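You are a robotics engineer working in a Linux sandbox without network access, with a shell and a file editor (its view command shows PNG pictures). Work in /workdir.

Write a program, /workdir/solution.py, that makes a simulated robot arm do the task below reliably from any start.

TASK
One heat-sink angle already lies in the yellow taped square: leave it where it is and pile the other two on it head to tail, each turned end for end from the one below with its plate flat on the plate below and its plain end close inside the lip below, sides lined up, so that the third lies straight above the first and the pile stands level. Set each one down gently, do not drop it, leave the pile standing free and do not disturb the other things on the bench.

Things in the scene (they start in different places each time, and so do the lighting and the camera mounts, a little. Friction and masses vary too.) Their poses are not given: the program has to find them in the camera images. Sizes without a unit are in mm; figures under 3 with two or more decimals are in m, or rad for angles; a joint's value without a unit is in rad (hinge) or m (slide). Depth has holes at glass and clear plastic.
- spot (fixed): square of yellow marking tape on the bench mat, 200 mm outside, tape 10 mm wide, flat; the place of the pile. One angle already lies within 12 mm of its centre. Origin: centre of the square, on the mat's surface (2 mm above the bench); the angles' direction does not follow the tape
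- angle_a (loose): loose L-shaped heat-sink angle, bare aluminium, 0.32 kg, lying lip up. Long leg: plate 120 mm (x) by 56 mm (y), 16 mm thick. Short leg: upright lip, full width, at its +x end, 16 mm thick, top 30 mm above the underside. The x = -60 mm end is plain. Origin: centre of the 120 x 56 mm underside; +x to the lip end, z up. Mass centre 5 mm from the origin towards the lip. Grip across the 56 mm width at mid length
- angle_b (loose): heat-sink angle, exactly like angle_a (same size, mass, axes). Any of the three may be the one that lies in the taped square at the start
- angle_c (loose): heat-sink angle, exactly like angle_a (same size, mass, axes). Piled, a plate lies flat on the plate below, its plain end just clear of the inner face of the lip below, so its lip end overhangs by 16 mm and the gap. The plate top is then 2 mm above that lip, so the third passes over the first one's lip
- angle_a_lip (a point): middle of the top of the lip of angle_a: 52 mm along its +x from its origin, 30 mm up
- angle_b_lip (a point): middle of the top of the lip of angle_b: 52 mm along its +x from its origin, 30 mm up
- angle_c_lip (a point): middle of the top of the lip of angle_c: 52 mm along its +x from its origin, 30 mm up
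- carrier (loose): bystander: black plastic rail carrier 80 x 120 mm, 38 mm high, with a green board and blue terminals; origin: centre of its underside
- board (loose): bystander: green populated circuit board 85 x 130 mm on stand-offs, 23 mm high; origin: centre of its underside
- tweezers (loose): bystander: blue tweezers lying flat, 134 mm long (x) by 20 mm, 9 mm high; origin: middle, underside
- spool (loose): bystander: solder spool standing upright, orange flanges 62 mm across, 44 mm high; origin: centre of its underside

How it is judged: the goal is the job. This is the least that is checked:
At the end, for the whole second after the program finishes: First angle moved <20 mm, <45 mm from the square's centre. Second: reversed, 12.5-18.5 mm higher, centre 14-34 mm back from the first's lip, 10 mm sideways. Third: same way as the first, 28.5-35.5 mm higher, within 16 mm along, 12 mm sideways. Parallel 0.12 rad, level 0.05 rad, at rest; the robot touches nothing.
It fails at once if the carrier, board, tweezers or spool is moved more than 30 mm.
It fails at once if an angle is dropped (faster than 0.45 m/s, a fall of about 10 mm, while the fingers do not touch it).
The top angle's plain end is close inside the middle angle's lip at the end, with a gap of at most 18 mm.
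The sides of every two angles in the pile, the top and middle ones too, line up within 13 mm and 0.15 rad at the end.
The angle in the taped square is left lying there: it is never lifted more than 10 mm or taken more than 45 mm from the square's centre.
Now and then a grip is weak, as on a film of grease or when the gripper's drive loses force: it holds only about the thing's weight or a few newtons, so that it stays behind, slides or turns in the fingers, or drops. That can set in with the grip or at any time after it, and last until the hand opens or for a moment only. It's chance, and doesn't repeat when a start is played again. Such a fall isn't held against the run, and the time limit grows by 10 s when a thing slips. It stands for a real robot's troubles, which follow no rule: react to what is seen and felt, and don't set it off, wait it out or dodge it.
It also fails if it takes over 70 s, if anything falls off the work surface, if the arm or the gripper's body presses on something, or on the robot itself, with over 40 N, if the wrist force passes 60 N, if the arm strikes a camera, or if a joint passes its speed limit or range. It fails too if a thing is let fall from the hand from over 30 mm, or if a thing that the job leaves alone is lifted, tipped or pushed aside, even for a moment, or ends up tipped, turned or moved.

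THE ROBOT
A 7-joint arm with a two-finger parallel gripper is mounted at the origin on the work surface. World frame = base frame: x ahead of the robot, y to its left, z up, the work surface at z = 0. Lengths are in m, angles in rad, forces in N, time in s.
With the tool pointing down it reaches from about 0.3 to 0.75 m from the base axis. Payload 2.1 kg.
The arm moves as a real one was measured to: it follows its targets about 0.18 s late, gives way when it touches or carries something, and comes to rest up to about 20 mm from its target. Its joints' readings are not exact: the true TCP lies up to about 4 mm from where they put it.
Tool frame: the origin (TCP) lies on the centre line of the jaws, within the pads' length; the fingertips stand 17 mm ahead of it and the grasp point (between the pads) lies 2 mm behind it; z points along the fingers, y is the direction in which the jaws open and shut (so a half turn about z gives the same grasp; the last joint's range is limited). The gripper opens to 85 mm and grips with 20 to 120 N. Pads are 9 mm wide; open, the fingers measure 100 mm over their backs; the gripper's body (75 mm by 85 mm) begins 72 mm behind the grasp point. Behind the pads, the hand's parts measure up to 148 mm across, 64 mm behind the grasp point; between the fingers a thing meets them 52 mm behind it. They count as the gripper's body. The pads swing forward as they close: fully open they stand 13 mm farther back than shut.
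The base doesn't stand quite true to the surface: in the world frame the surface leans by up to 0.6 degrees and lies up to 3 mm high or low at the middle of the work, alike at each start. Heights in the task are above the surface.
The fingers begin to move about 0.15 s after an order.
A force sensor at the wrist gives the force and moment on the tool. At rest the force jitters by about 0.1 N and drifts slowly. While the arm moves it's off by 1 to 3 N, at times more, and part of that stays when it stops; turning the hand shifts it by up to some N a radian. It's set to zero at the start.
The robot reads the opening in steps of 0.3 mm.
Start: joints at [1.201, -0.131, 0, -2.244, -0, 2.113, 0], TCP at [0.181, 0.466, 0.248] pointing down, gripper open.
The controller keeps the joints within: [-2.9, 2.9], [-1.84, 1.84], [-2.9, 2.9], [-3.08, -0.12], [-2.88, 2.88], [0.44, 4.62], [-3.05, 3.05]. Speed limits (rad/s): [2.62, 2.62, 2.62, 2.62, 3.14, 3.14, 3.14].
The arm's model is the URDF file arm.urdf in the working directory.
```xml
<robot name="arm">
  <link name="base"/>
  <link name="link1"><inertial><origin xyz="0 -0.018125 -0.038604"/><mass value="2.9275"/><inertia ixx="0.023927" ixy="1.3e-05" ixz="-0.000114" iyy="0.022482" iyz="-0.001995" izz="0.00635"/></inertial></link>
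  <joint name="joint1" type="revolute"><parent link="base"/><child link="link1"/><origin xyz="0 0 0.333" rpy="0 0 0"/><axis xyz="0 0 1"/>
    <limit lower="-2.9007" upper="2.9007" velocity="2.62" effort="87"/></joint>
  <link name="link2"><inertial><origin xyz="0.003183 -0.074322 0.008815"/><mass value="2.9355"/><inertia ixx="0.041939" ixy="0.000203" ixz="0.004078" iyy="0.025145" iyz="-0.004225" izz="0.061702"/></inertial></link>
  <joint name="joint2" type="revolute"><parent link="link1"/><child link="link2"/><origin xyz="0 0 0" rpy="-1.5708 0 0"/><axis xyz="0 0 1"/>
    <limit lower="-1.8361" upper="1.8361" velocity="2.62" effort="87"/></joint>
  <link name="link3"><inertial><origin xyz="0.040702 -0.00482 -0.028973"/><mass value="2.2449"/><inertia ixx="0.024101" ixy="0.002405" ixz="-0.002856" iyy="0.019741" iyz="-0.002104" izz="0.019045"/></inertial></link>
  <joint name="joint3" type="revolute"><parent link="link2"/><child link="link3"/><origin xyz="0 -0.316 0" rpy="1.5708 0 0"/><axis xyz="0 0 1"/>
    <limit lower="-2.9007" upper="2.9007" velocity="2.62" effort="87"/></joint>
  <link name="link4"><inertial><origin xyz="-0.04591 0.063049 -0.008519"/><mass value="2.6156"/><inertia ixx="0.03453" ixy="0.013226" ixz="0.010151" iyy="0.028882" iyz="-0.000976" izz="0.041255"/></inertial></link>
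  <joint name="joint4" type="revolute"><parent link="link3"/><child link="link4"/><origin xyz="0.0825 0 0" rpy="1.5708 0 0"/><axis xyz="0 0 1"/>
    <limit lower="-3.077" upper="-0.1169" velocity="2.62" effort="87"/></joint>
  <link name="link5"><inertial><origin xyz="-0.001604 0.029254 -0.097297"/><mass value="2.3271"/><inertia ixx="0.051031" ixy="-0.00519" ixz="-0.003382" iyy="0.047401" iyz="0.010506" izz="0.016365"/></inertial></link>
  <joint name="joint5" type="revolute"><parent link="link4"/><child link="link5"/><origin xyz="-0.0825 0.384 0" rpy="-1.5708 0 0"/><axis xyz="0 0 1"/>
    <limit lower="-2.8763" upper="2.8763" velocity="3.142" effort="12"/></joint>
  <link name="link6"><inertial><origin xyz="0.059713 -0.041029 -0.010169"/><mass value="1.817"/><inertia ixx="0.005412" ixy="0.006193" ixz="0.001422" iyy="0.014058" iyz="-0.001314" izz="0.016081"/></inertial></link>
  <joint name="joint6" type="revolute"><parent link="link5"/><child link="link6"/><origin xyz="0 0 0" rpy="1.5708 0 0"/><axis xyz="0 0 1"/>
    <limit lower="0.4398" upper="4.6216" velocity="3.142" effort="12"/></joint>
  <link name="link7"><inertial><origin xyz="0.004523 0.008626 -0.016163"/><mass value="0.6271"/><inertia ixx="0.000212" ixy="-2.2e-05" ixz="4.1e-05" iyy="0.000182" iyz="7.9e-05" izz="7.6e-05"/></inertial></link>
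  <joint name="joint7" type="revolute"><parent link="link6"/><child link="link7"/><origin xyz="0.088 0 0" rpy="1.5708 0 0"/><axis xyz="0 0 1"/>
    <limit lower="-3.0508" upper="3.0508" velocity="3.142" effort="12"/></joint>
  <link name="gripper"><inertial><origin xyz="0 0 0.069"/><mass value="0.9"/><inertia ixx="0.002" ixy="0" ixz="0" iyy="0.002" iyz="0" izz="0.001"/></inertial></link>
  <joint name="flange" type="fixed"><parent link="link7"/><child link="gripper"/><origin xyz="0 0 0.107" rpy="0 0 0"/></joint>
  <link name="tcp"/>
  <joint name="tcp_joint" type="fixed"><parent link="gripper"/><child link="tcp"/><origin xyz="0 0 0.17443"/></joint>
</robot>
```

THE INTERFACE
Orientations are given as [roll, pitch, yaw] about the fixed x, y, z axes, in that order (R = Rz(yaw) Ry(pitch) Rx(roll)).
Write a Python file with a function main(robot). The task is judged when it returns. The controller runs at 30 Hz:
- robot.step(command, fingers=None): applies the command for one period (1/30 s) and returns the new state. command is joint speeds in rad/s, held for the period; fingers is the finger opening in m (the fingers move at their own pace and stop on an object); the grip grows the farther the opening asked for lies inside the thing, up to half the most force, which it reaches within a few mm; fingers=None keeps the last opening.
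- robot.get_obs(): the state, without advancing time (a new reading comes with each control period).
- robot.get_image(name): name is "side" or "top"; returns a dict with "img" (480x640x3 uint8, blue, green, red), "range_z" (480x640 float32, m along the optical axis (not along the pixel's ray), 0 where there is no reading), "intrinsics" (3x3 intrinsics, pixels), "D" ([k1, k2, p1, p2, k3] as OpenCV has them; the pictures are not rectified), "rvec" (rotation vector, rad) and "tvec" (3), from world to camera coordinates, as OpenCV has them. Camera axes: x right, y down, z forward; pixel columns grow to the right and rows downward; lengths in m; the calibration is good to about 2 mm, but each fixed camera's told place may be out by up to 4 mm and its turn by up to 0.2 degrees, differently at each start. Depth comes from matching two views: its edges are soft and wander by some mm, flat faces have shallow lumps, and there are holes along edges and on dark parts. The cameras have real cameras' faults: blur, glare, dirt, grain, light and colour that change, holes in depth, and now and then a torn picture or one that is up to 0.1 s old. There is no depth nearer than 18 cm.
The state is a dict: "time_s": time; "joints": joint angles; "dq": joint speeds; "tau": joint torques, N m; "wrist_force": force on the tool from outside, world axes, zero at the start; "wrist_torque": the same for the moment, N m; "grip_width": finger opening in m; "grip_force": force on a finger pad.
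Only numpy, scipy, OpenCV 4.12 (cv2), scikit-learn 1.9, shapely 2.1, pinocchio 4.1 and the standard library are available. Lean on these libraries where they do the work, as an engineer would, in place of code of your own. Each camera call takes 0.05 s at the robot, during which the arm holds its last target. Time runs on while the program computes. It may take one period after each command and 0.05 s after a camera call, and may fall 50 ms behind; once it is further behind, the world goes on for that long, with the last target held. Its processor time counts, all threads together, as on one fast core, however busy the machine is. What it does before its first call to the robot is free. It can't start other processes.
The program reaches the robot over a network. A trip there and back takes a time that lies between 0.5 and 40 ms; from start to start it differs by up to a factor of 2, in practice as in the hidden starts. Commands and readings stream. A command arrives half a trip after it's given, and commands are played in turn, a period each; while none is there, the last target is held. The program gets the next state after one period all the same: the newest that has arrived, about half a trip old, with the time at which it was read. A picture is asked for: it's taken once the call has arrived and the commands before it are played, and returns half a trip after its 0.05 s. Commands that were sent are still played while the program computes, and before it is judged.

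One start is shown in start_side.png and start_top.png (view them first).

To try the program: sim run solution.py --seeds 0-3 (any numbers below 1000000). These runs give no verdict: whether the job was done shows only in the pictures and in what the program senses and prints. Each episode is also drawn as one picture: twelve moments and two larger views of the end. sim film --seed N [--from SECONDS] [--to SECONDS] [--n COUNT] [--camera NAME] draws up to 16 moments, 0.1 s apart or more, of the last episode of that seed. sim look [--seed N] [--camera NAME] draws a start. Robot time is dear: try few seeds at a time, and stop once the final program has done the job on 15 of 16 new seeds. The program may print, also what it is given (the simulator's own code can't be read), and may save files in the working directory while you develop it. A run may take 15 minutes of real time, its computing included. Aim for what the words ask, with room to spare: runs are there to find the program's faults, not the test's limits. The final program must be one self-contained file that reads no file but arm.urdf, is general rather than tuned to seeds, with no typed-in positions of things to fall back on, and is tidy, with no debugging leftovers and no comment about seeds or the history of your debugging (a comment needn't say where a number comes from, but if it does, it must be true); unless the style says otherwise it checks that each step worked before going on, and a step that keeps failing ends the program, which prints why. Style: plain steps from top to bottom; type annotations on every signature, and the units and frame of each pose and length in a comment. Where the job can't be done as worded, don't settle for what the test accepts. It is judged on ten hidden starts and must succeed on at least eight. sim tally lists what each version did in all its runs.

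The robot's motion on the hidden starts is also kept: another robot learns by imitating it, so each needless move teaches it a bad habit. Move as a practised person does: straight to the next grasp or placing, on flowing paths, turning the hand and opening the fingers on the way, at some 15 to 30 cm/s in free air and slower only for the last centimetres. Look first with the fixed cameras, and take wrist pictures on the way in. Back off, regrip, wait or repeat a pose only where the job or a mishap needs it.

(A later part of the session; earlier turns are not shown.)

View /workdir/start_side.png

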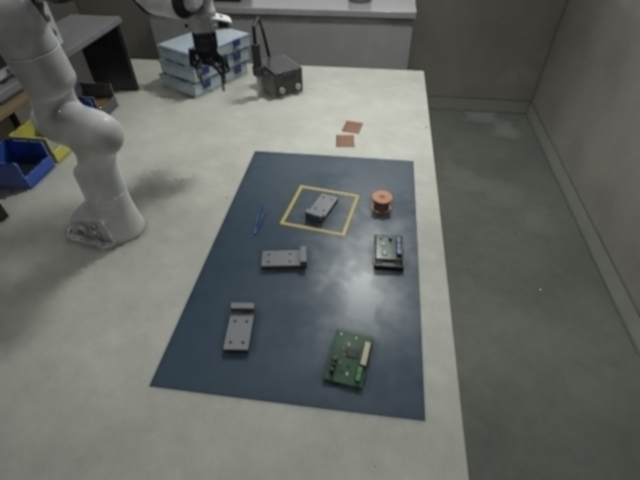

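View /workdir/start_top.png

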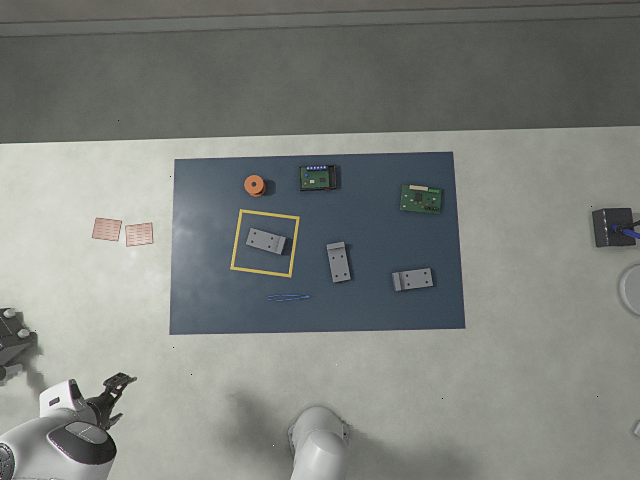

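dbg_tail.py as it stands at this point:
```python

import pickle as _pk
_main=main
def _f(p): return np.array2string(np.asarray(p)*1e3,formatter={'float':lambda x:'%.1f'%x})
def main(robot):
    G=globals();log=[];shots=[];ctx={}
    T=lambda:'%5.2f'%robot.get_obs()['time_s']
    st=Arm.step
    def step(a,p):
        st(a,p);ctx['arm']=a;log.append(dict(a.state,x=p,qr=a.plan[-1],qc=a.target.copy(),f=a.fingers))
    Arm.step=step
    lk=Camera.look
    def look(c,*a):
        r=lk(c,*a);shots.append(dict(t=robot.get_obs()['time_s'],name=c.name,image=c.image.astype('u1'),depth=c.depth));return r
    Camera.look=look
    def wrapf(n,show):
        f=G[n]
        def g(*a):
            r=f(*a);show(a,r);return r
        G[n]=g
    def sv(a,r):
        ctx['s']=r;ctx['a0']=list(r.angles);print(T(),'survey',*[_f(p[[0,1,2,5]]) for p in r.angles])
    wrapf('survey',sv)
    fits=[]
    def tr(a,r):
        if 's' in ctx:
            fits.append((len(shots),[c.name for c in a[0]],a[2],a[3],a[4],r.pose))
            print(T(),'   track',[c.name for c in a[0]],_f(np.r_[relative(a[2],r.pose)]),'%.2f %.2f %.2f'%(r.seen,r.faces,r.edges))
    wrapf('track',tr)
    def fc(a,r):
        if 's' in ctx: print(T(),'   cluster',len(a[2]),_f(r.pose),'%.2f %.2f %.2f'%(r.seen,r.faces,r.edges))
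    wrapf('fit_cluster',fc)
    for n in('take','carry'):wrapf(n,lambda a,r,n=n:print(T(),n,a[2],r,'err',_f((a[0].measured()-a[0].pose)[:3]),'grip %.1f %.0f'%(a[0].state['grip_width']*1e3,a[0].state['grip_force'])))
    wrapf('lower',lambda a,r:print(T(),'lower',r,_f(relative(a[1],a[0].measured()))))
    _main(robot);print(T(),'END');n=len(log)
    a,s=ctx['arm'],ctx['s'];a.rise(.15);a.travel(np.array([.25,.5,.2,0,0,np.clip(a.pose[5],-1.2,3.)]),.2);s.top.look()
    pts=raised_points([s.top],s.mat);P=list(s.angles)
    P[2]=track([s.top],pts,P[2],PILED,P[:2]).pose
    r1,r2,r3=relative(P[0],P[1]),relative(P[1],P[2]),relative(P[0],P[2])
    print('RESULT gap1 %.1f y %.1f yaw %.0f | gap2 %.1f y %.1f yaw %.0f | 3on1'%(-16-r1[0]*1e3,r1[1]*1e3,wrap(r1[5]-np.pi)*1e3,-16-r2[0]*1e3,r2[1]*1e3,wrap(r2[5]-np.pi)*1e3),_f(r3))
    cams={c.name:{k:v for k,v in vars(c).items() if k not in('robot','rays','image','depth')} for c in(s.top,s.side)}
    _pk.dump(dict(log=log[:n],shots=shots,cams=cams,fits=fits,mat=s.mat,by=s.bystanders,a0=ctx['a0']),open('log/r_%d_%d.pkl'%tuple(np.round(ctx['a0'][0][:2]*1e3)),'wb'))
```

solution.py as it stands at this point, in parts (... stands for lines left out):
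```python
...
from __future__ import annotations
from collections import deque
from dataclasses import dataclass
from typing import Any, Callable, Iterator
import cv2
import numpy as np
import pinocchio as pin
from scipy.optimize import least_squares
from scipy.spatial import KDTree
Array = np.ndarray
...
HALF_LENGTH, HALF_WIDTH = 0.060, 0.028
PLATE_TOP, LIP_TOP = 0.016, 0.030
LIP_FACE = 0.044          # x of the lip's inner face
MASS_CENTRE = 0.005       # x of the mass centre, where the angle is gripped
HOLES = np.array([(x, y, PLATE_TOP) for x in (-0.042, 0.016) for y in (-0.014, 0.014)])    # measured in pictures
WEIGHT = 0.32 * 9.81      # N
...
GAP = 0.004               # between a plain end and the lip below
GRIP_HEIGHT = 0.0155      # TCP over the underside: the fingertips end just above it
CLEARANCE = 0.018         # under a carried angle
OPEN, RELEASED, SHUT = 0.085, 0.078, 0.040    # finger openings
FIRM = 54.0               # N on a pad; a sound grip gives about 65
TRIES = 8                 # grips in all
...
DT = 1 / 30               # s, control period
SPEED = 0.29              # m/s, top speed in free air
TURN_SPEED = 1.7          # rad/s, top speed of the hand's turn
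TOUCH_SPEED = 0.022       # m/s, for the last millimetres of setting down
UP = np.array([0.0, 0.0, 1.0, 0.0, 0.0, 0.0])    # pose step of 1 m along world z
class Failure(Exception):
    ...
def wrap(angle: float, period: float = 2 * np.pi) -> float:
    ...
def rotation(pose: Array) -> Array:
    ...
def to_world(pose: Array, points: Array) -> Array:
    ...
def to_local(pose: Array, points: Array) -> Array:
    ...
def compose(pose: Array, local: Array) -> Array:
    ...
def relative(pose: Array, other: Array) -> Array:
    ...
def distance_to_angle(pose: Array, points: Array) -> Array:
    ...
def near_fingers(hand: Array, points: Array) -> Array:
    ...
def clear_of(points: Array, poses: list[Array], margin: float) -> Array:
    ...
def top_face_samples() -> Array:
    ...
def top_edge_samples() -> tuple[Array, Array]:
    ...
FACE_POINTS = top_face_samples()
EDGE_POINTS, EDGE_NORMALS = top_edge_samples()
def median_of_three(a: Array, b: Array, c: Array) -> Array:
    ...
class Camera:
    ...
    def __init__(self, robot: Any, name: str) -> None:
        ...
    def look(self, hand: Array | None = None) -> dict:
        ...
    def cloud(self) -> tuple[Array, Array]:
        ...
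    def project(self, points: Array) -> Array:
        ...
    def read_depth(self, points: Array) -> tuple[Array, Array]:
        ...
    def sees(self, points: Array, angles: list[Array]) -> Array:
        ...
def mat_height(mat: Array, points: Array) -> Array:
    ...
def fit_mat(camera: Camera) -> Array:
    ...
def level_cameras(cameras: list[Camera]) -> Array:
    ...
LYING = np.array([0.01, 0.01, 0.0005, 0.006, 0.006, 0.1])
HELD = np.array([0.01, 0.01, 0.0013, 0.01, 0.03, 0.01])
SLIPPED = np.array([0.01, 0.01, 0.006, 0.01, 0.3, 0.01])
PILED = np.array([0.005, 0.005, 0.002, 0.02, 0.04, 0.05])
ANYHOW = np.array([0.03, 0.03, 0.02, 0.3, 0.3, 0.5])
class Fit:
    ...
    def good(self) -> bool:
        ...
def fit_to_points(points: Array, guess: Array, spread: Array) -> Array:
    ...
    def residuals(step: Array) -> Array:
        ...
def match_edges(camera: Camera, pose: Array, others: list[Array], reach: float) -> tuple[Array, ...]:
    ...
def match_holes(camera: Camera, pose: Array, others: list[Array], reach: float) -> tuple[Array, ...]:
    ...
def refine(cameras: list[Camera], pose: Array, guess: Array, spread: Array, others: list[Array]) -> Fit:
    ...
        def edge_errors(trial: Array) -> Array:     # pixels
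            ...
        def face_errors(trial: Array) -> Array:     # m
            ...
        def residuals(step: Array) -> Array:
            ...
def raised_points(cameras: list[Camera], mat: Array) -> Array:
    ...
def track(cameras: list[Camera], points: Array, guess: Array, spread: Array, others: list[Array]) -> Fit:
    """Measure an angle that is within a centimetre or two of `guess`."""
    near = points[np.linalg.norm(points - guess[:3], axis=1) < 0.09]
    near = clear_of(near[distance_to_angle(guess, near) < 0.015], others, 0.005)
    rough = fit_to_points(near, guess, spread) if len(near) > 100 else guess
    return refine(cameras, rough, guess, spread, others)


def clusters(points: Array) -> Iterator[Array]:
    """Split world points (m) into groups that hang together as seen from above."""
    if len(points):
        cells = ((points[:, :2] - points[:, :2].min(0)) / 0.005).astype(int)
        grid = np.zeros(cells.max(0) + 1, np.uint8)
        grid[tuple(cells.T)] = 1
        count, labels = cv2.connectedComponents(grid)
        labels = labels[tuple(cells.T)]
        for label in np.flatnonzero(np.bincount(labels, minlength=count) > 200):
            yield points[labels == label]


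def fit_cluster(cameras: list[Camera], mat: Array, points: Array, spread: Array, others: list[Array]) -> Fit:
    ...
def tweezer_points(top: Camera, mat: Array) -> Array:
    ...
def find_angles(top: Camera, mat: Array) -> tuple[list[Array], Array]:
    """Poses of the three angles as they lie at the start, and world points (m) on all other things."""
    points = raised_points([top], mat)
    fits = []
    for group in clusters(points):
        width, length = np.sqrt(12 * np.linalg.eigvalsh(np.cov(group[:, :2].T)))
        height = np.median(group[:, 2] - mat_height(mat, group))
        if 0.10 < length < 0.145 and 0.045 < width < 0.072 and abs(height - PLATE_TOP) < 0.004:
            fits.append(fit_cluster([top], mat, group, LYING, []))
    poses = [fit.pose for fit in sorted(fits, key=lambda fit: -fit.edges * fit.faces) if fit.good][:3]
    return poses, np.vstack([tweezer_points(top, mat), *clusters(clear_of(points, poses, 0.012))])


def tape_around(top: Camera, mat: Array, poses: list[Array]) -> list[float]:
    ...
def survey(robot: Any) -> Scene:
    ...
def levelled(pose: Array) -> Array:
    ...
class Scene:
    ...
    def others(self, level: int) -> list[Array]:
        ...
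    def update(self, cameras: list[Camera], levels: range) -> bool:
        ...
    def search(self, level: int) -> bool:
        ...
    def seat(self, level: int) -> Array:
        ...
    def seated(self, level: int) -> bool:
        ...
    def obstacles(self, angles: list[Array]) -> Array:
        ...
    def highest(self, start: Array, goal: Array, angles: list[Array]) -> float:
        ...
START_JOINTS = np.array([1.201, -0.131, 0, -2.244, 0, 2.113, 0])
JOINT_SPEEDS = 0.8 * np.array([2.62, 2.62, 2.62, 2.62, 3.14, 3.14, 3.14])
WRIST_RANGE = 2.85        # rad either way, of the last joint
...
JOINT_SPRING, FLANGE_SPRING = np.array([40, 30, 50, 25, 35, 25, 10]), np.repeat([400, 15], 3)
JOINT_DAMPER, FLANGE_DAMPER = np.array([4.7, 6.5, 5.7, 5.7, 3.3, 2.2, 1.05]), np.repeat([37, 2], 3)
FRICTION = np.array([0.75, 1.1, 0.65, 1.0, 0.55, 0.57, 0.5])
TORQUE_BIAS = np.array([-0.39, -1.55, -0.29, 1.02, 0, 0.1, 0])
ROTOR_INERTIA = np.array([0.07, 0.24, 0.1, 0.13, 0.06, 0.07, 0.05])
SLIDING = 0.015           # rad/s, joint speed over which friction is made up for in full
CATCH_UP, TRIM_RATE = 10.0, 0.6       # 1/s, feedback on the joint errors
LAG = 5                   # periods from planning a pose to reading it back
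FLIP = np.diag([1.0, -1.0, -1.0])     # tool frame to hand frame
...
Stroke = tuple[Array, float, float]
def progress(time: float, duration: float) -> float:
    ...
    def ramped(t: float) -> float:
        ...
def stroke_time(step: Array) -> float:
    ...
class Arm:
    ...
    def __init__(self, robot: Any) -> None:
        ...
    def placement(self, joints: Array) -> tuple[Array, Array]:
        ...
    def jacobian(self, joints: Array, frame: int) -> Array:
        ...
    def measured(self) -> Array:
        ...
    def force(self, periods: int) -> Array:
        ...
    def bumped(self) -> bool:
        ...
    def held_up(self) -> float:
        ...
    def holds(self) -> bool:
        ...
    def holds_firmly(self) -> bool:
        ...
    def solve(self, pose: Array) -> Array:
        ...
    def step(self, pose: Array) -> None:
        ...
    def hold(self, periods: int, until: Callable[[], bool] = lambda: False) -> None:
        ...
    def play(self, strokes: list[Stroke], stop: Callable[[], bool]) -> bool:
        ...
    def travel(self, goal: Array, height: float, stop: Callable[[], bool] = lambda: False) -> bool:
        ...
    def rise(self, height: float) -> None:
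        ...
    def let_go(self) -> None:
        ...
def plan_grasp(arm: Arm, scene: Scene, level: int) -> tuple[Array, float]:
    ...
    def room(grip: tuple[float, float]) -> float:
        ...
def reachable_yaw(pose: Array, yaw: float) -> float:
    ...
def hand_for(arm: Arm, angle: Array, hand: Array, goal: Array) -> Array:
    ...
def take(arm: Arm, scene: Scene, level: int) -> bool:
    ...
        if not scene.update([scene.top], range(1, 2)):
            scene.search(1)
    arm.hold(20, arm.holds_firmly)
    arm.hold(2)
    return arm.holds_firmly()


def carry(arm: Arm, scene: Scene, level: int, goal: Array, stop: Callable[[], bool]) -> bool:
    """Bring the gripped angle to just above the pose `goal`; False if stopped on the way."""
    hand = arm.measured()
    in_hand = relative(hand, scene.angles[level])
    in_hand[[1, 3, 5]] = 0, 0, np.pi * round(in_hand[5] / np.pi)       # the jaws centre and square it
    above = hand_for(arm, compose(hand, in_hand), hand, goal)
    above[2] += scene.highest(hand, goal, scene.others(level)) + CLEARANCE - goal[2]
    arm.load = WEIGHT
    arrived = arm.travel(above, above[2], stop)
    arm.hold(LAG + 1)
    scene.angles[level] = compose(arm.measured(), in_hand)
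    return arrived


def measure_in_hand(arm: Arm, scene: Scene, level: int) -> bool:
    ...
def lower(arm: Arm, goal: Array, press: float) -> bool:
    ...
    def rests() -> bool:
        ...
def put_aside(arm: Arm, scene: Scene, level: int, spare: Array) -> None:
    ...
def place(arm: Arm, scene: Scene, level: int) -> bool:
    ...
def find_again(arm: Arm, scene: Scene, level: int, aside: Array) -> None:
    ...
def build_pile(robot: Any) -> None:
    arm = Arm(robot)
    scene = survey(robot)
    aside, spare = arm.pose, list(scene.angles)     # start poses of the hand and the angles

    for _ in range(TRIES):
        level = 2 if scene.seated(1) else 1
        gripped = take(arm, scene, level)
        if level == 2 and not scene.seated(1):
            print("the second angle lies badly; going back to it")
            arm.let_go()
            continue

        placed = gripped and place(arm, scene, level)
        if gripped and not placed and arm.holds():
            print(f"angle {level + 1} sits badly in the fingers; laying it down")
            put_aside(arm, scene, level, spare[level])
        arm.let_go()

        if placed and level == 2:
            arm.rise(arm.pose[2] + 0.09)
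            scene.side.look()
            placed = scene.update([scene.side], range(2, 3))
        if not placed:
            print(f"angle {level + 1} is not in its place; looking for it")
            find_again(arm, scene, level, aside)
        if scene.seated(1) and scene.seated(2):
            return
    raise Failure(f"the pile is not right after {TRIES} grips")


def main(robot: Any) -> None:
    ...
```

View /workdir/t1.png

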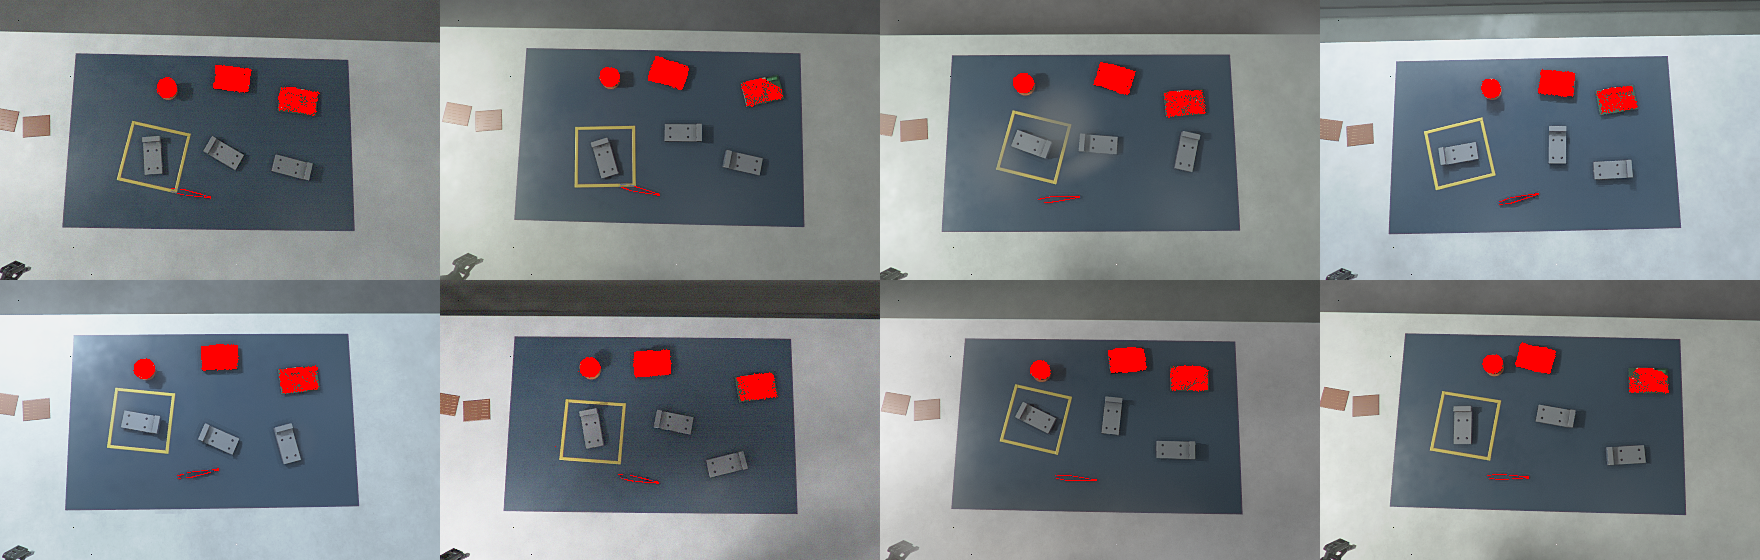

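```bash
cd /workdir; python - <<'E'
s=open('solution.py').read()
def rep(a,b):
    global s
    assert s.count(a)==1,(s.count(a),a)
    s=s.replace(a,b)
def between(a,b,new):
    global s
    i,j=s.index(a),s.index(b);s=s[:i]+new+s[j:]
rep('''def clusters(points: Array) -> Iterator[Array]:
    """Split world points (m) into groups that hang together as seen from above."""''','''def clusters(points: Array, least: int = 200) -> Iterator[Array]:
    """Groups of at least `least` world points (m) that hang together as seen from above."""''')
rep("minlength=count) > 200","minlength=count) >= least")
rep('''np.vstack([tweezer_points(top, mat), *clusters(clear_of(points, poses, 0.012))])''','''np.vstack([np.zeros((0, 3)), *clusters(tweezer_points(top, mat), 10),
                             *clusters(clear_of(points, poses, 0.012))])''')
between('def take(','def carry(','''def reach(arm: Arm, scene: Scene, level: int) -> bool:
    """Bring the fingers around an angle and start closing them; False if the hand bumps into something."""
    grasp, arm.fingers = plan_grasp(arm, scene, level)
    if not arm.travel(grasp, max(scene.highest(arm.pose, grasp, scene.angles) + 0.03, grasp[2] + 0.045)):
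        return False
    arm.fingers = SHUT
    arm.hold(LAG + 1)
    return True


def grip_is_sound(arm: Arm) -> bool:
    """Let the fingers finish closing and feel the grip."""
    arm.hold(20, arm.holds_firmly)
    arm.hold(2)
    return arm.holds_firmly()


''')
rep('''        gripped = take(arm, scene, level)
        if level == 2 and not scene.seated(1):
            print("the second angle lies badly; going back to it")
            arm.let_go()
            continue

''','''        reached = reach(arm, scene, level)

        if level == 2:      # the arm is clear of the pile now: check it while the fingers close
            scene.top.look()
            if not (scene.update([scene.top], range(1, 2)) and scene.seated(1)):
                print("angle 2 lies badly; going back to it")
                arm.let_go()
                find_again(arm, scene, 1, aside)
                continue

        gripped = reached and grip_is_sound(arm)
''')
open('solution.py','w').write(s)
E
sed -i "s/('take','carry')/('reach','carry')/" dbg_tail.py; cat solution.py dbg_tail.py > dbg.py; rm log/r_*; sim run dbg.py --seeds 4-15 | grep -v drawn
```

```text
seed 4: ran (21.67 s, 0.23 s of it while the program computed)
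  peaks (forces smoothed over 0.04 s; joint_speed as a share of its limit): {'wrist_N': 9.21, 'joint_speed': 0.65}
  printed:
     0.51 survey [593.5 202.3 -1.1 1130.6] [603.1 -48.5 0.4 -96.0] [493.8 -255.0 1.2 -1591.9]
     4.01 reach 1 True err [-0.0 -0.4 0.1] grip 80.2 0
     6.47 carry 1 True err [-0.4 0.0 -1.0] grip 52.8 66
     6.65    track ['side'] [7.9 -4.3 -0.2 -2.9 -9.7 0.7] 0.62 0.95 0.84
     7.78 lower True [0.5 0.2 0.5 -1.0 -0.9 -0.2]
    11.15 reach 2 True err [-0.4 -0.6 0.8] grip 80.2 0
    11.32    track ['top'] [0.4 0.7 1.1 0.9 -4.3 2.3] 1.00 0.98 1.00
    11.66 carry 2 False err [1.3 -1.3 2.2] grip 52.8 68
    11.84    track ['side'] [0.4 -3.2 0.3 -3.0 20.9 0.6] 0.73 0.97 0.73
    stopped on the way, but the grip holds; going on
    14.61 carry 2 True err [0.1 0.5 -0.2] grip 52.8 67
    14.78    track ['side'] [-1.5 3.9 -0.4 4.1 -5.1 -0.1] 0.83 0.98 0.81
    16.02 lower True [1.0 0.1 0.2 -0.8 -0.8 3.0]
    17.39    track ['side'] [2.5 1.2 -1.2 4.0 11.3 5.5] 1.00 0.99 0.96
    the pile stands
    17.39 END
    20.30    track ['top'] [-1.1 -0.9 1.4 -1.9 5.4 -10.4] 1.00 0.99 1.00
    RESULT gap1 4.4 y -0.7 yaw 2 | gap2 5.8 y -0.6 yaw -6 | 3on1 [1.4 -0.1 32.2 -1.9 5.4 -3.7]
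seed 5: ran (20.92 s, 0.23 s of it while the program computed)
  peaks (forces smoothed over 0.04 s; joint_speed as a share of its limit): {'wrist_N': 10.24, 'joint_speed': 0.57}
  printed:
     0.53 survey [573.2 229.4 1.7 -1758.9] [514.9 -21.2 2.7 1142.6] [496.7 -242.1 4.2 241.7]
     3.76 reach 1 True err [-0.1 -0.4 0.4] grip 80.2 0
     6.06 carry 1 True err [0.5 0.4 -0.2] grip 52.6 66
     6.23    track ['side'] [0.1 3.6 -0.4 -3.9 1.4 7.1] 0.94 0.98 0.79
     7.50 lower True [0.8 0.1 -0.7 -1.1 -0.8 -0.3]
    11.03 reach 2 True err [-0.7 -0.5 0.5] grip 80.2 0
    11.21    track ['top'] [0.1 -0.9 0.2 -4.8 10.4 -0.5] 1.00 0.99 1.00
    14.04 carry 2 True err [-0.3 0.6 -0.3] grip 52.6 66
    14.22    track ['side'] [5.2 -2.5 0.2 -2.2 13.4 2.7] 0.79 0.86 0.76
    15.42 lower True [-0.1 0.7 0.6 0.9 0.4 -1.4]
    16.79    track ['side'] [0.5 -0.0 -0.1 -2.8 -7.1 -0.1] 0.94 0.91 0.86
    the pile stands
    16.79 END
    19.57    track ['top'] [0.2 0.6 0.8 8.0 -5.0 -3.0] 1.00 0.99 1.00
    RESULT gap1 4.1 y 0.9 yaw -0 | gap2 4.7 y -0.2 yaw -3 | 3on1 [0.7 1.1 32.7 8.0 -5.0 -3.3]
seed 6: ran (10.84 s, 0.21 s of it while the program computed)
  peaks (forces smoothed over 0.04 s; joint_speed as a share of its limit): {'wrist_N': 9.18, 'joint_speed': 0.42}
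  printed:
     0.56 survey [562.0 192.3 -0.5 199.3] [585.7 -72.6 1.4 1394.1] [452.5 -242.0 2.6 -1321.4]
     4.06 reach 1 True err [-0.4 -0.3 -0.0] grip 80.2 0
    stopped: the hand can't reach its goal
     6.19 END
     9.54    track ['top'] [-0.1 0.0 0.3 1.9 -15.4 2.3] 1.00 0.98 1.00
    RESULT gap1 13.2 y -264.3 yaw -1947 | gap2 174.1 y 101.4 yaw 428 | 3on1 [-193.3 -403.9 3.3 1.9 -15.4 -1518.4]
seed 7: ran (21.46 s, 0.21 s of it while the program computed)
  peaks (forces smoothed over 0.04 s; joint_speed as a share of its limit): {'wrist_N': 9.16, 'joint_speed': 0.58}
  printed:
     0.55 survey [557.5 245.9 -0.7 38.6] [594.9 -52.4 1.6 -1722.7] [476.1 -278.9 2.9 1660.8]
     4.02 reach 1 True err [-0.5 -0.3 -0.1] grip 80.2 0
     6.42 carry 1 True err [0.6 0.7 0.3] grip 52.8 67
     6.59    track ['side'] [6.5 1.3 0.2 -2.6 -9.8 -4.0] 0.52 0.95 0.97
     7.86 lower True [0.8 1.1 0.1 1.6 -3.8 -1.9]
    11.46 reach 2 True err [-1.3 0.1 -0.0] grip 80.2 0
    11.63    track ['top'] [-1.7 -1.6 -0.5 1.6 10.8 -10.1] 1.00 0.99 1.00
    14.67 carry 2 True err [0.7 0.7 -0.1] grip 52.8 67
    14.84    track ['side'] [-10.3 -0.9 0.5 7.4 31.5 -1.6] 0.53 0.98 0.87
    16.01 lower True [0.8 1.0 1.4 1.0 -2.5 -2.1]
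    17.38    track ['side'] [2.4 1.0 1.3 36.0 -24.0 -15.7] 1.00 0.98 0.93
    the pile stands
    17.38 END
    20.16    track ['top'] [0.1 0.5 -1.3 -4.2 -4.3 20.8] 1.00 0.99 1.00
    RESULT gap1 2.3 y 1.6 yaw -10 | gap2 5.4 y -0.8 yaw 10 | 3on1 [3.1 2.2 32.0 -4.2 -4.3 -0.0]
seed 8: ran (21.37 s, 0.25 s of it while the program computed)
  peaks (forces smoothed over 0.04 s; joint_speed as a share of its limit): {'wrist_N': 10.12, 'joint_speed': 0.29}
  printed:
     0.54 survey [539.4 244.9 -2.3 -53.7] [521.5 -54.4 0.1 1628.9] [469.6 -299.6 1.9 -1743.6]
     3.88 reach 1 True err [-0.3 -0.3 0.3] grip 80.2 0
     6.24 carry 1 True err [-0.1 0.5 -0.3] grip 52.8 67
     6.42    track ['side'] [3.5 4.1 0.4 -2.7 10.7 -1.5] 0.51 0.96 1.00
     7.55 lower True [0.0 0.3 1.1 0.3 -0.5 2.4]
    11.25 reach 2 True err [-0.7 -0.3 0.2] grip 80.2 0
    11.43    track ['top'] [0.0 -0.9 -0.5 0.0 16.8 -2.8] 1.00 0.99 1.00
    14.56 carry 2 True err [0.1 0.8 -0.0] grip 52.8 67
    14.73    track ['side'] [-3.3 -3.9 -0.0 5.2 2.4 2.1] 0.48 0.95 1.00
    15.90 lower True [-0.5 -0.1 0.8 -0.1 0.2 2.2]
    17.28    track ['side'] [1.3 0.2 0.9 24.9 -8.6 -6.1] 1.00 0.97 0.89
    the pile stands
    17.28 END
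    20.02    track ['top'] [-0.3 0.8 -0.7 -1.6 1.6 5.3] 1.00 0.99 1.00
    RESULT gap1 4.0 y 0.9 yaw -3 | gap2 5.1 y -0.5 yaw 1 | 3on1 [1.1 1.3 32.2 -1.6 1.6 -2.2]
seed 9: ran (20.78 s, 0.17 s of it while the program computed)
  peaks (forces smoothed over 0.04 s; joint_speed as a share of its limit): {'wrist_N': 10.91, 'joint_speed': 0.26}
  printed:
     0.51 survey [590.2 196.9 -4.4 1998.4] [512.9 -50.3 -3.1 -1876.9] [450.1 -248.6 -2.0 202.3]
     3.84 reach 1 True err [-0.1 -0.4 0.4] grip 80.2 0
     6.04 carry 1 True err [-0.0 0.2 -0.3] grip 53.1 65
     6.22    track ['side'] [-2.3 -1.2 0.2 -0.7 -0.8 3.2] 0.71 0.88 0.68
     7.38 lower True [0.6 -0.1 1.0 -1.0 0.2 -0.2]
    10.72 reach 2 True err [-0.6 -0.7 0.6] grip 80.2 0
    10.89    track ['top'] [0.4 1.6 0.3 -1.4 8.0 5.1] 1.00 0.98 1.00
    13.72 carry 2 True err [-0.2 0.7 -0.3] grip 53.1 66
    13.90    track ['side'] [8.1 0.3 -0.2 -1.1 -19.9 0.3] 0.88 0.97 0.96
    15.13 lower True [0.4 -0.6 -0.0 -0.9 0.2 1.4]
    16.51    track ['side'] [0.0 -0.6 0.2 -9.4 20.9 2.7] 1.00 0.99 0.98
    the pile stands
    16.51 END
    19.48    track ['top'] [-0.4 -0.4 -0.0 -3.3 -9.0 6.5] 1.00 0.98 1.00
    RESULT gap1 4.4 y -1.6 yaw 5 | gap2 4.0 y 0.2 yaw 7 | 3on1 [-0.4 -1.7 32.2 -3.3 -9.0 11.7]
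seed 10: ran (21.02 s, 0.23 s of it while the program computed)
  peaks (forces smoothed over 0.04 s; joint_speed as a share of its limit): {'wrist_N': 9.04, 'joint_speed': 0.45}
  printed:
     0.53 survey [594.6 174.0 1.6 299.0] [556.1 -21.3 2.1 1624.4] [511.6 -255.5 3.1 -1689.3]
     3.83 reach 1 True err [-0.2 -0.4 0.2] grip 80.2 0
     6.22 carry 1 True err [0.3 0.6 0.1] grip 52.8 66
     6.40    track ['side'] [-0.6 -3.5 -0.2 -4.6 9.0 4.1] 0.52 0.96 0.97
     7.63 lower True [0.6 0.4 -0.4 -0.0 -1.7 0.3]
    10.90 reach 2 True err [-0.9 -0.4 0.1] grip 80.2 0
    11.07    track ['top'] [0.1 0.6 0.2 -8.0 6.4 17.2] 1.00 0.98 1.00
    13.84 carry 2 True err [0.3 0.7 0.0] grip 52.8 67
    14.02    track ['side'] [2.1 4.3 -0.6 3.2 0.4 2.4] 0.52 0.93 1.00
    15.28 lower True [0.8 0.6 -1.2 -0.0 -1.3 1.1]
    16.66    track ['side'] [0.4 0.1 -1.3 4.4 -0.6 5.9] 1.00 0.90 0.93
    the pile stands
    16.66 END
    19.67    track ['top'] [-0.1 -1.4 1.2 4.9 3.3 2.9] 1.00 0.99 1.00
    RESULT gap1 4.1 y -0.6 yaw 17 | gap2 4.5 y 1.2 yaw 0 | 3on1 [0.4 -1.4 31.9 4.9 3.3 17.4]
seed 11: ran (27.33 s, 0.37 s of it while the program computed)
  peaks (forces smoothed over 0.04 s; joint_speed as a share of its limit): {'wrist_N': 8.3, 'joint_speed': 0.68}
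  printed:
     0.56 survey [506.9 211.1 1.9 -1566.8] [612.4 -44.0 3.5 203.4] [521.3 -291.8 5.1 1080.3]
     4.06 reach 1 True err [-0.2 -0.4 -0.1] grip 80.2 0
     5.33 carry 1 False err [-0.2 1.0 -0.9] grip 52.3 69
     5.50    track ['side'] [0.0 1.1 -2.2 3.1 51.5 -3.6] 0.53 0.94 1.00
     5.50    track ['side'] [-0.1 2.3 -3.5 2.6 68.4 0.3] 0.53 0.96 1.00
    stopped on the way, but the grip holds; going on
     7.27 carry 1 True err [-0.5 -0.2 0.4] grip 52.3 69
     7.44    track ['side'] [3.7 4.7 0.2 0.9 -7.9 1.0] 0.90 0.96 0.78
     8.68 lower True [-0.6 -0.5 -0.5 -1.2 0.9 0.8]
    12.24 reach 2 True err [-0.5 0.0 0.1] grip 80.2 0
    12.43    track ['top'] [-1.1 -0.4 0.1 -4.1 2.4 7.1] 1.00 0.99 0.98
    12.93 carry 2 False err [0.9 -0.8 1.2] grip 54.7 17
    angle 3 sits badly in the fingers; laying it down
    14.22 lower True [-0.0 -2.3 -4.6 -8.4 0.1 -0.1]
    angle 3 is not in its place; looking for it
    16.07    cluster 1153 [522.2 -291.6 4.7 13.5 6.0 1090.3] 1.00 0.99 1.00
    16.17    track ['top', 'side'] [-0.8 -1.1 0.0 -0.8 0.1 17.9] 0.06 0.95 0.88
    16.17    track ['top', 'side'] [-0.4 0.1 0.6 -2.4 22.3 3.8] 1.00 0.99 0.98
    17.49 reach 2 True err [-1.1 0.1 -0.5] grip 80.2 0
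    17.67    track ['top'] [0.3 0.1 -0.7 -2.7 7.8 -1.2] 1.00 0.98 0.98
    20.57 carry 2 True err [-0.3 0.5 -0.3] grip 52.6 67
    20.75    track ['side'] [0.1 -5.7 0.6 -0.0 17.0 -2.8] 0.83 0.93 0.74
    21.95 lower True [-1.0 0.6 0.4 1.6 0.7 -2.4]
    23.32    track ['side'] [1.6 1.6 0.7 -1.5 -19.0 1.8] 0.94 0.87 0.84
    the pile stands
    23.32 END
    26.03    track ['top'] [-0.9 -0.1 -0.2 5.3 -3.6 5.8] 1.00 0.99 1.00
    RESULT gap1 2.8 y 0.3 yaw 10 | gap2 3.7 y -1.2 yaw 3 | 3on1 [0.9 1.7 32.5 5.3 -3.6 12.4]
seed 12: ran (21.46 s, 0.22 s of it while the program computed)
  peaks (forces smoothed over 0.04 s; joint_speed as a share of its limit): {'wrist_N': 8.57, 'joint_speed': 0.67}
  printed:
     0.56 survey [519.8 241.9 -0.3 1135.8] [605.6 -27.4 1.5 -36.9] [458.5 -289.9 2.5 -1543.2]
     3.99 reach 1 True err [-0.1 -0.3 0.0] grip 80.2 0
     6.49 carry 1 True err [-0.7 0.2 -0.8] grip 52.8 67
     6.67    track ['side'] [4.7 -6.9 -1.0 -1.6 21.3 -2.7] 0.55 0.97 0.67
     7.87 lower True [-0.0 -0.6 -0.8 -0.5 -0.5 -2.9]
    11.43 reach 2 True err [-0.5 -0.5 0.6] grip 80.2 0
    11.61    track ['top'] [2.5 1.9 -0.2 -4.7 0.5 -0.3] 1.00 0.99 1.00
    14.71 carry 2 True err [0.3 0.4 -0.1] grip 52.8 67
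    14.88    track ['side'] [4.2 7.1 -0.6 0.0 -1.0 4.1] 0.78 0.97 0.62
    16.11 lower True [0.7 -0.0 -0.6 -0.8 -0.9 2.3]
    17.48    track ['side'] [2.4 -0.1 -2.1 18.6 10.2 12.7] 1.00 0.95 0.96
    the pile stands
    17.48 END
    20.16    track ['top'] [-1.6 -2.3 1.2 1.4 -12.0 -10.6] 1.00 0.99 1.00
    RESULT gap1 6.5 y -1.9 yaw -0 | gap2 6.8 y 1.5 yaw 2 | 3on1 [0.3 -3.4 31.1 1.4 -12.0 2.0]
seed 13: ran (21.16 s, 0.26 s of it while the program computed)
  peaks (forces smoothed over 0.04 s; joint_speed as a share of its limit): {'wrist_N': 8.23, 'joint_speed': 0.41}
  printed:
     0.54 survey [580.0 243.6 2.6 1105.0] [609.6 -22.4 4.3 -1350.3] [458.6 -280.2 6.1 -63.8]
     3.98 reach 1 True err [-0.6 -0.3 -0.2] grip 80.2 0
     6.17 carry 1 True err [0.6 0.7 0.6] grip 52.6 66
     6.35    track ['side'] [3.4 -2.4 0.8 2.5 -1.6 -2.3] 0.53 0.83 0.82
     6.35    track ['side'] [4.1 -2.0 1.4 2.6 -1.8 -2.5] 0.54 0.88 0.86
     7.52 lower True [0.2 -0.9 0.9 -1.5 -1.6 -0.7]
    11.08 reach 2 True err [-0.8 -0.3 0.4] grip 80.2 0
    11.26    track ['top'] [-0.3 0.4 0.3 -3.7 -9.2 -4.8] 1.00 0.99 1.00
    14.32 carry 2 True err [0.3 0.6 -0.4] grip 52.6 66
    14.50    track ['side'] [-1.5 2.2 -0.3 2.9 15.7 0.1] 0.81 0.99 0.87
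    15.67 lower True [0.6 0.6 0.4 0.1 0.1 0.5]
    17.03    track ['side'] [2.0 0.6 0.5 7.9 19.7 13.0] 1.00 0.96 0.98
    the pile stands
    17.03 END
    19.81    track ['top'] [0.9 0.3 -0.6 0.9 9.4 -9.7] 1.00 0.99 1.00
    RESULT gap1 3.7 y -0.4 yaw -5 | gap2 6.5 y -1.2 yaw 6 | 3on1 [2.9 0.7 32.0 0.9 9.4 0.8]
seed 14: ran (20.82 s, 0.24 s of it while the program computed)
  peaks (forces smoothed over 0.04 s; joint_speed as a share of its limit): {'wrist_N': 8.74, 'joint_speed': 0.34}
  printed:
     0.60 survey [583.3 192.6 1.9 8.4] [559.6 -45.7 3.6 1907.5] [520.1 -257.4 5.3 -1874.8]
     3.97 reach 1 True err [-0.6 -0.3 0.0] grip 80.2 0
     6.10 carry 1 True err [-0.4 0.5 -0.8] grip 52.6 66
     6.28    track ['side'] [1.8 -0.1 -1.2 -3.8 5.0 1.8] 0.52 0.97 0.77
     7.48 lower True [0.4 -0.5 -0.5 0.3 -0.7 1.1]
    10.85 reach 2 True err [-0.4 -0.6 0.6] grip 80.2 0
    11.03    track ['top'] [0.5 -0.1 -0.2 1.8 6.7 2.4] 1.00 0.99 1.00
    13.83 carry 2 True err [0.0 0.7 -0.2] grip 52.6 66
    14.02    track ['side'] [-2.3 -0.3 -1.0 6.6 7.1 0.3] 0.52 0.94 0.97
    15.22 lower True [-0.2 -0.9 0.2 -0.1 0.3 1.3]
    16.60    track ['side'] [0.0 3.1 -2.1 -0.7 13.4 19.5] 1.00 0.93 0.78
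    the pile stands
    16.60 END
    19.52    track ['top'] [0.0 -2.0 1.8 -4.1 -1.9 -12.6] 1.00 0.99 1.00
    RESULT gap1 4.5 y 0.1 yaw 2 | gap2 4.6 y -1.0 yaw 6 | 3on1 [0.1 1.1 31.7 -4.1 -1.9 8.1]
seed 15: ran (20.87 s, 0.2 s of it while the program computed)
  peaks (forces smoothed over 0.04 s; joint_speed as a share of its limit): {'wrist_N': 9.33, 'joint_speed': 0.49}
  printed:
     0.56 survey [567.9 229.0 -1.4 -1326.8] [559.4 -19.7 0.2 1236.7] [510.3 -242.0 1.9 274.5]
     3.86 reach 1 True err [-0.3 -0.3 0.2] grip 80.2 0
     6.12 carry 1 True err [0.2 0.4 -0.2] grip 52.8 67
     6.31    track ['side'] [1.1 2.8 0.3 -0.2 6.0 0.3] 0.93 0.97 0.93
     7.54 lower True [0.8 0.1 0.2 -0.5 -0.1 -0.4]
    11.04 reach 2 True err [-0.6 -0.6 0.4] grip 80.2 0
    11.22    track ['top'] [0.9 0.8 -0.2 -0.3 9.3 6.6] 1.00 0.99 1.00
    14.06 carry 2 True err [-0.1 0.6 -0.2] grip 52.8 67
    14.24    track ['side'] [-0.3 -2.8 -0.3 -3.4 -0.1 2.9] 0.83 0.87 0.96
    15.38 lower True [-0.7 0.3 0.8 -0.4 0.0 -2.3]
    16.76    track ['side'] [-0.5 0.5 0.4 -3.4 -1.3 5.3] 0.94 0.92 0.77
    the pile stands
    16.76 END
    19.57    track ['top'] [-0.4 -0.1 -0.7 1.6 0.1 0.1] 1.00 0.98 1.00
    RESULT gap1 4.9 y -0.8 yaw 7 | gap2 4.1 y -0.7 yaw 2 | 3on1 [-0.9 0.0 31.7 1.6 0.1 8.8]
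12 run
```

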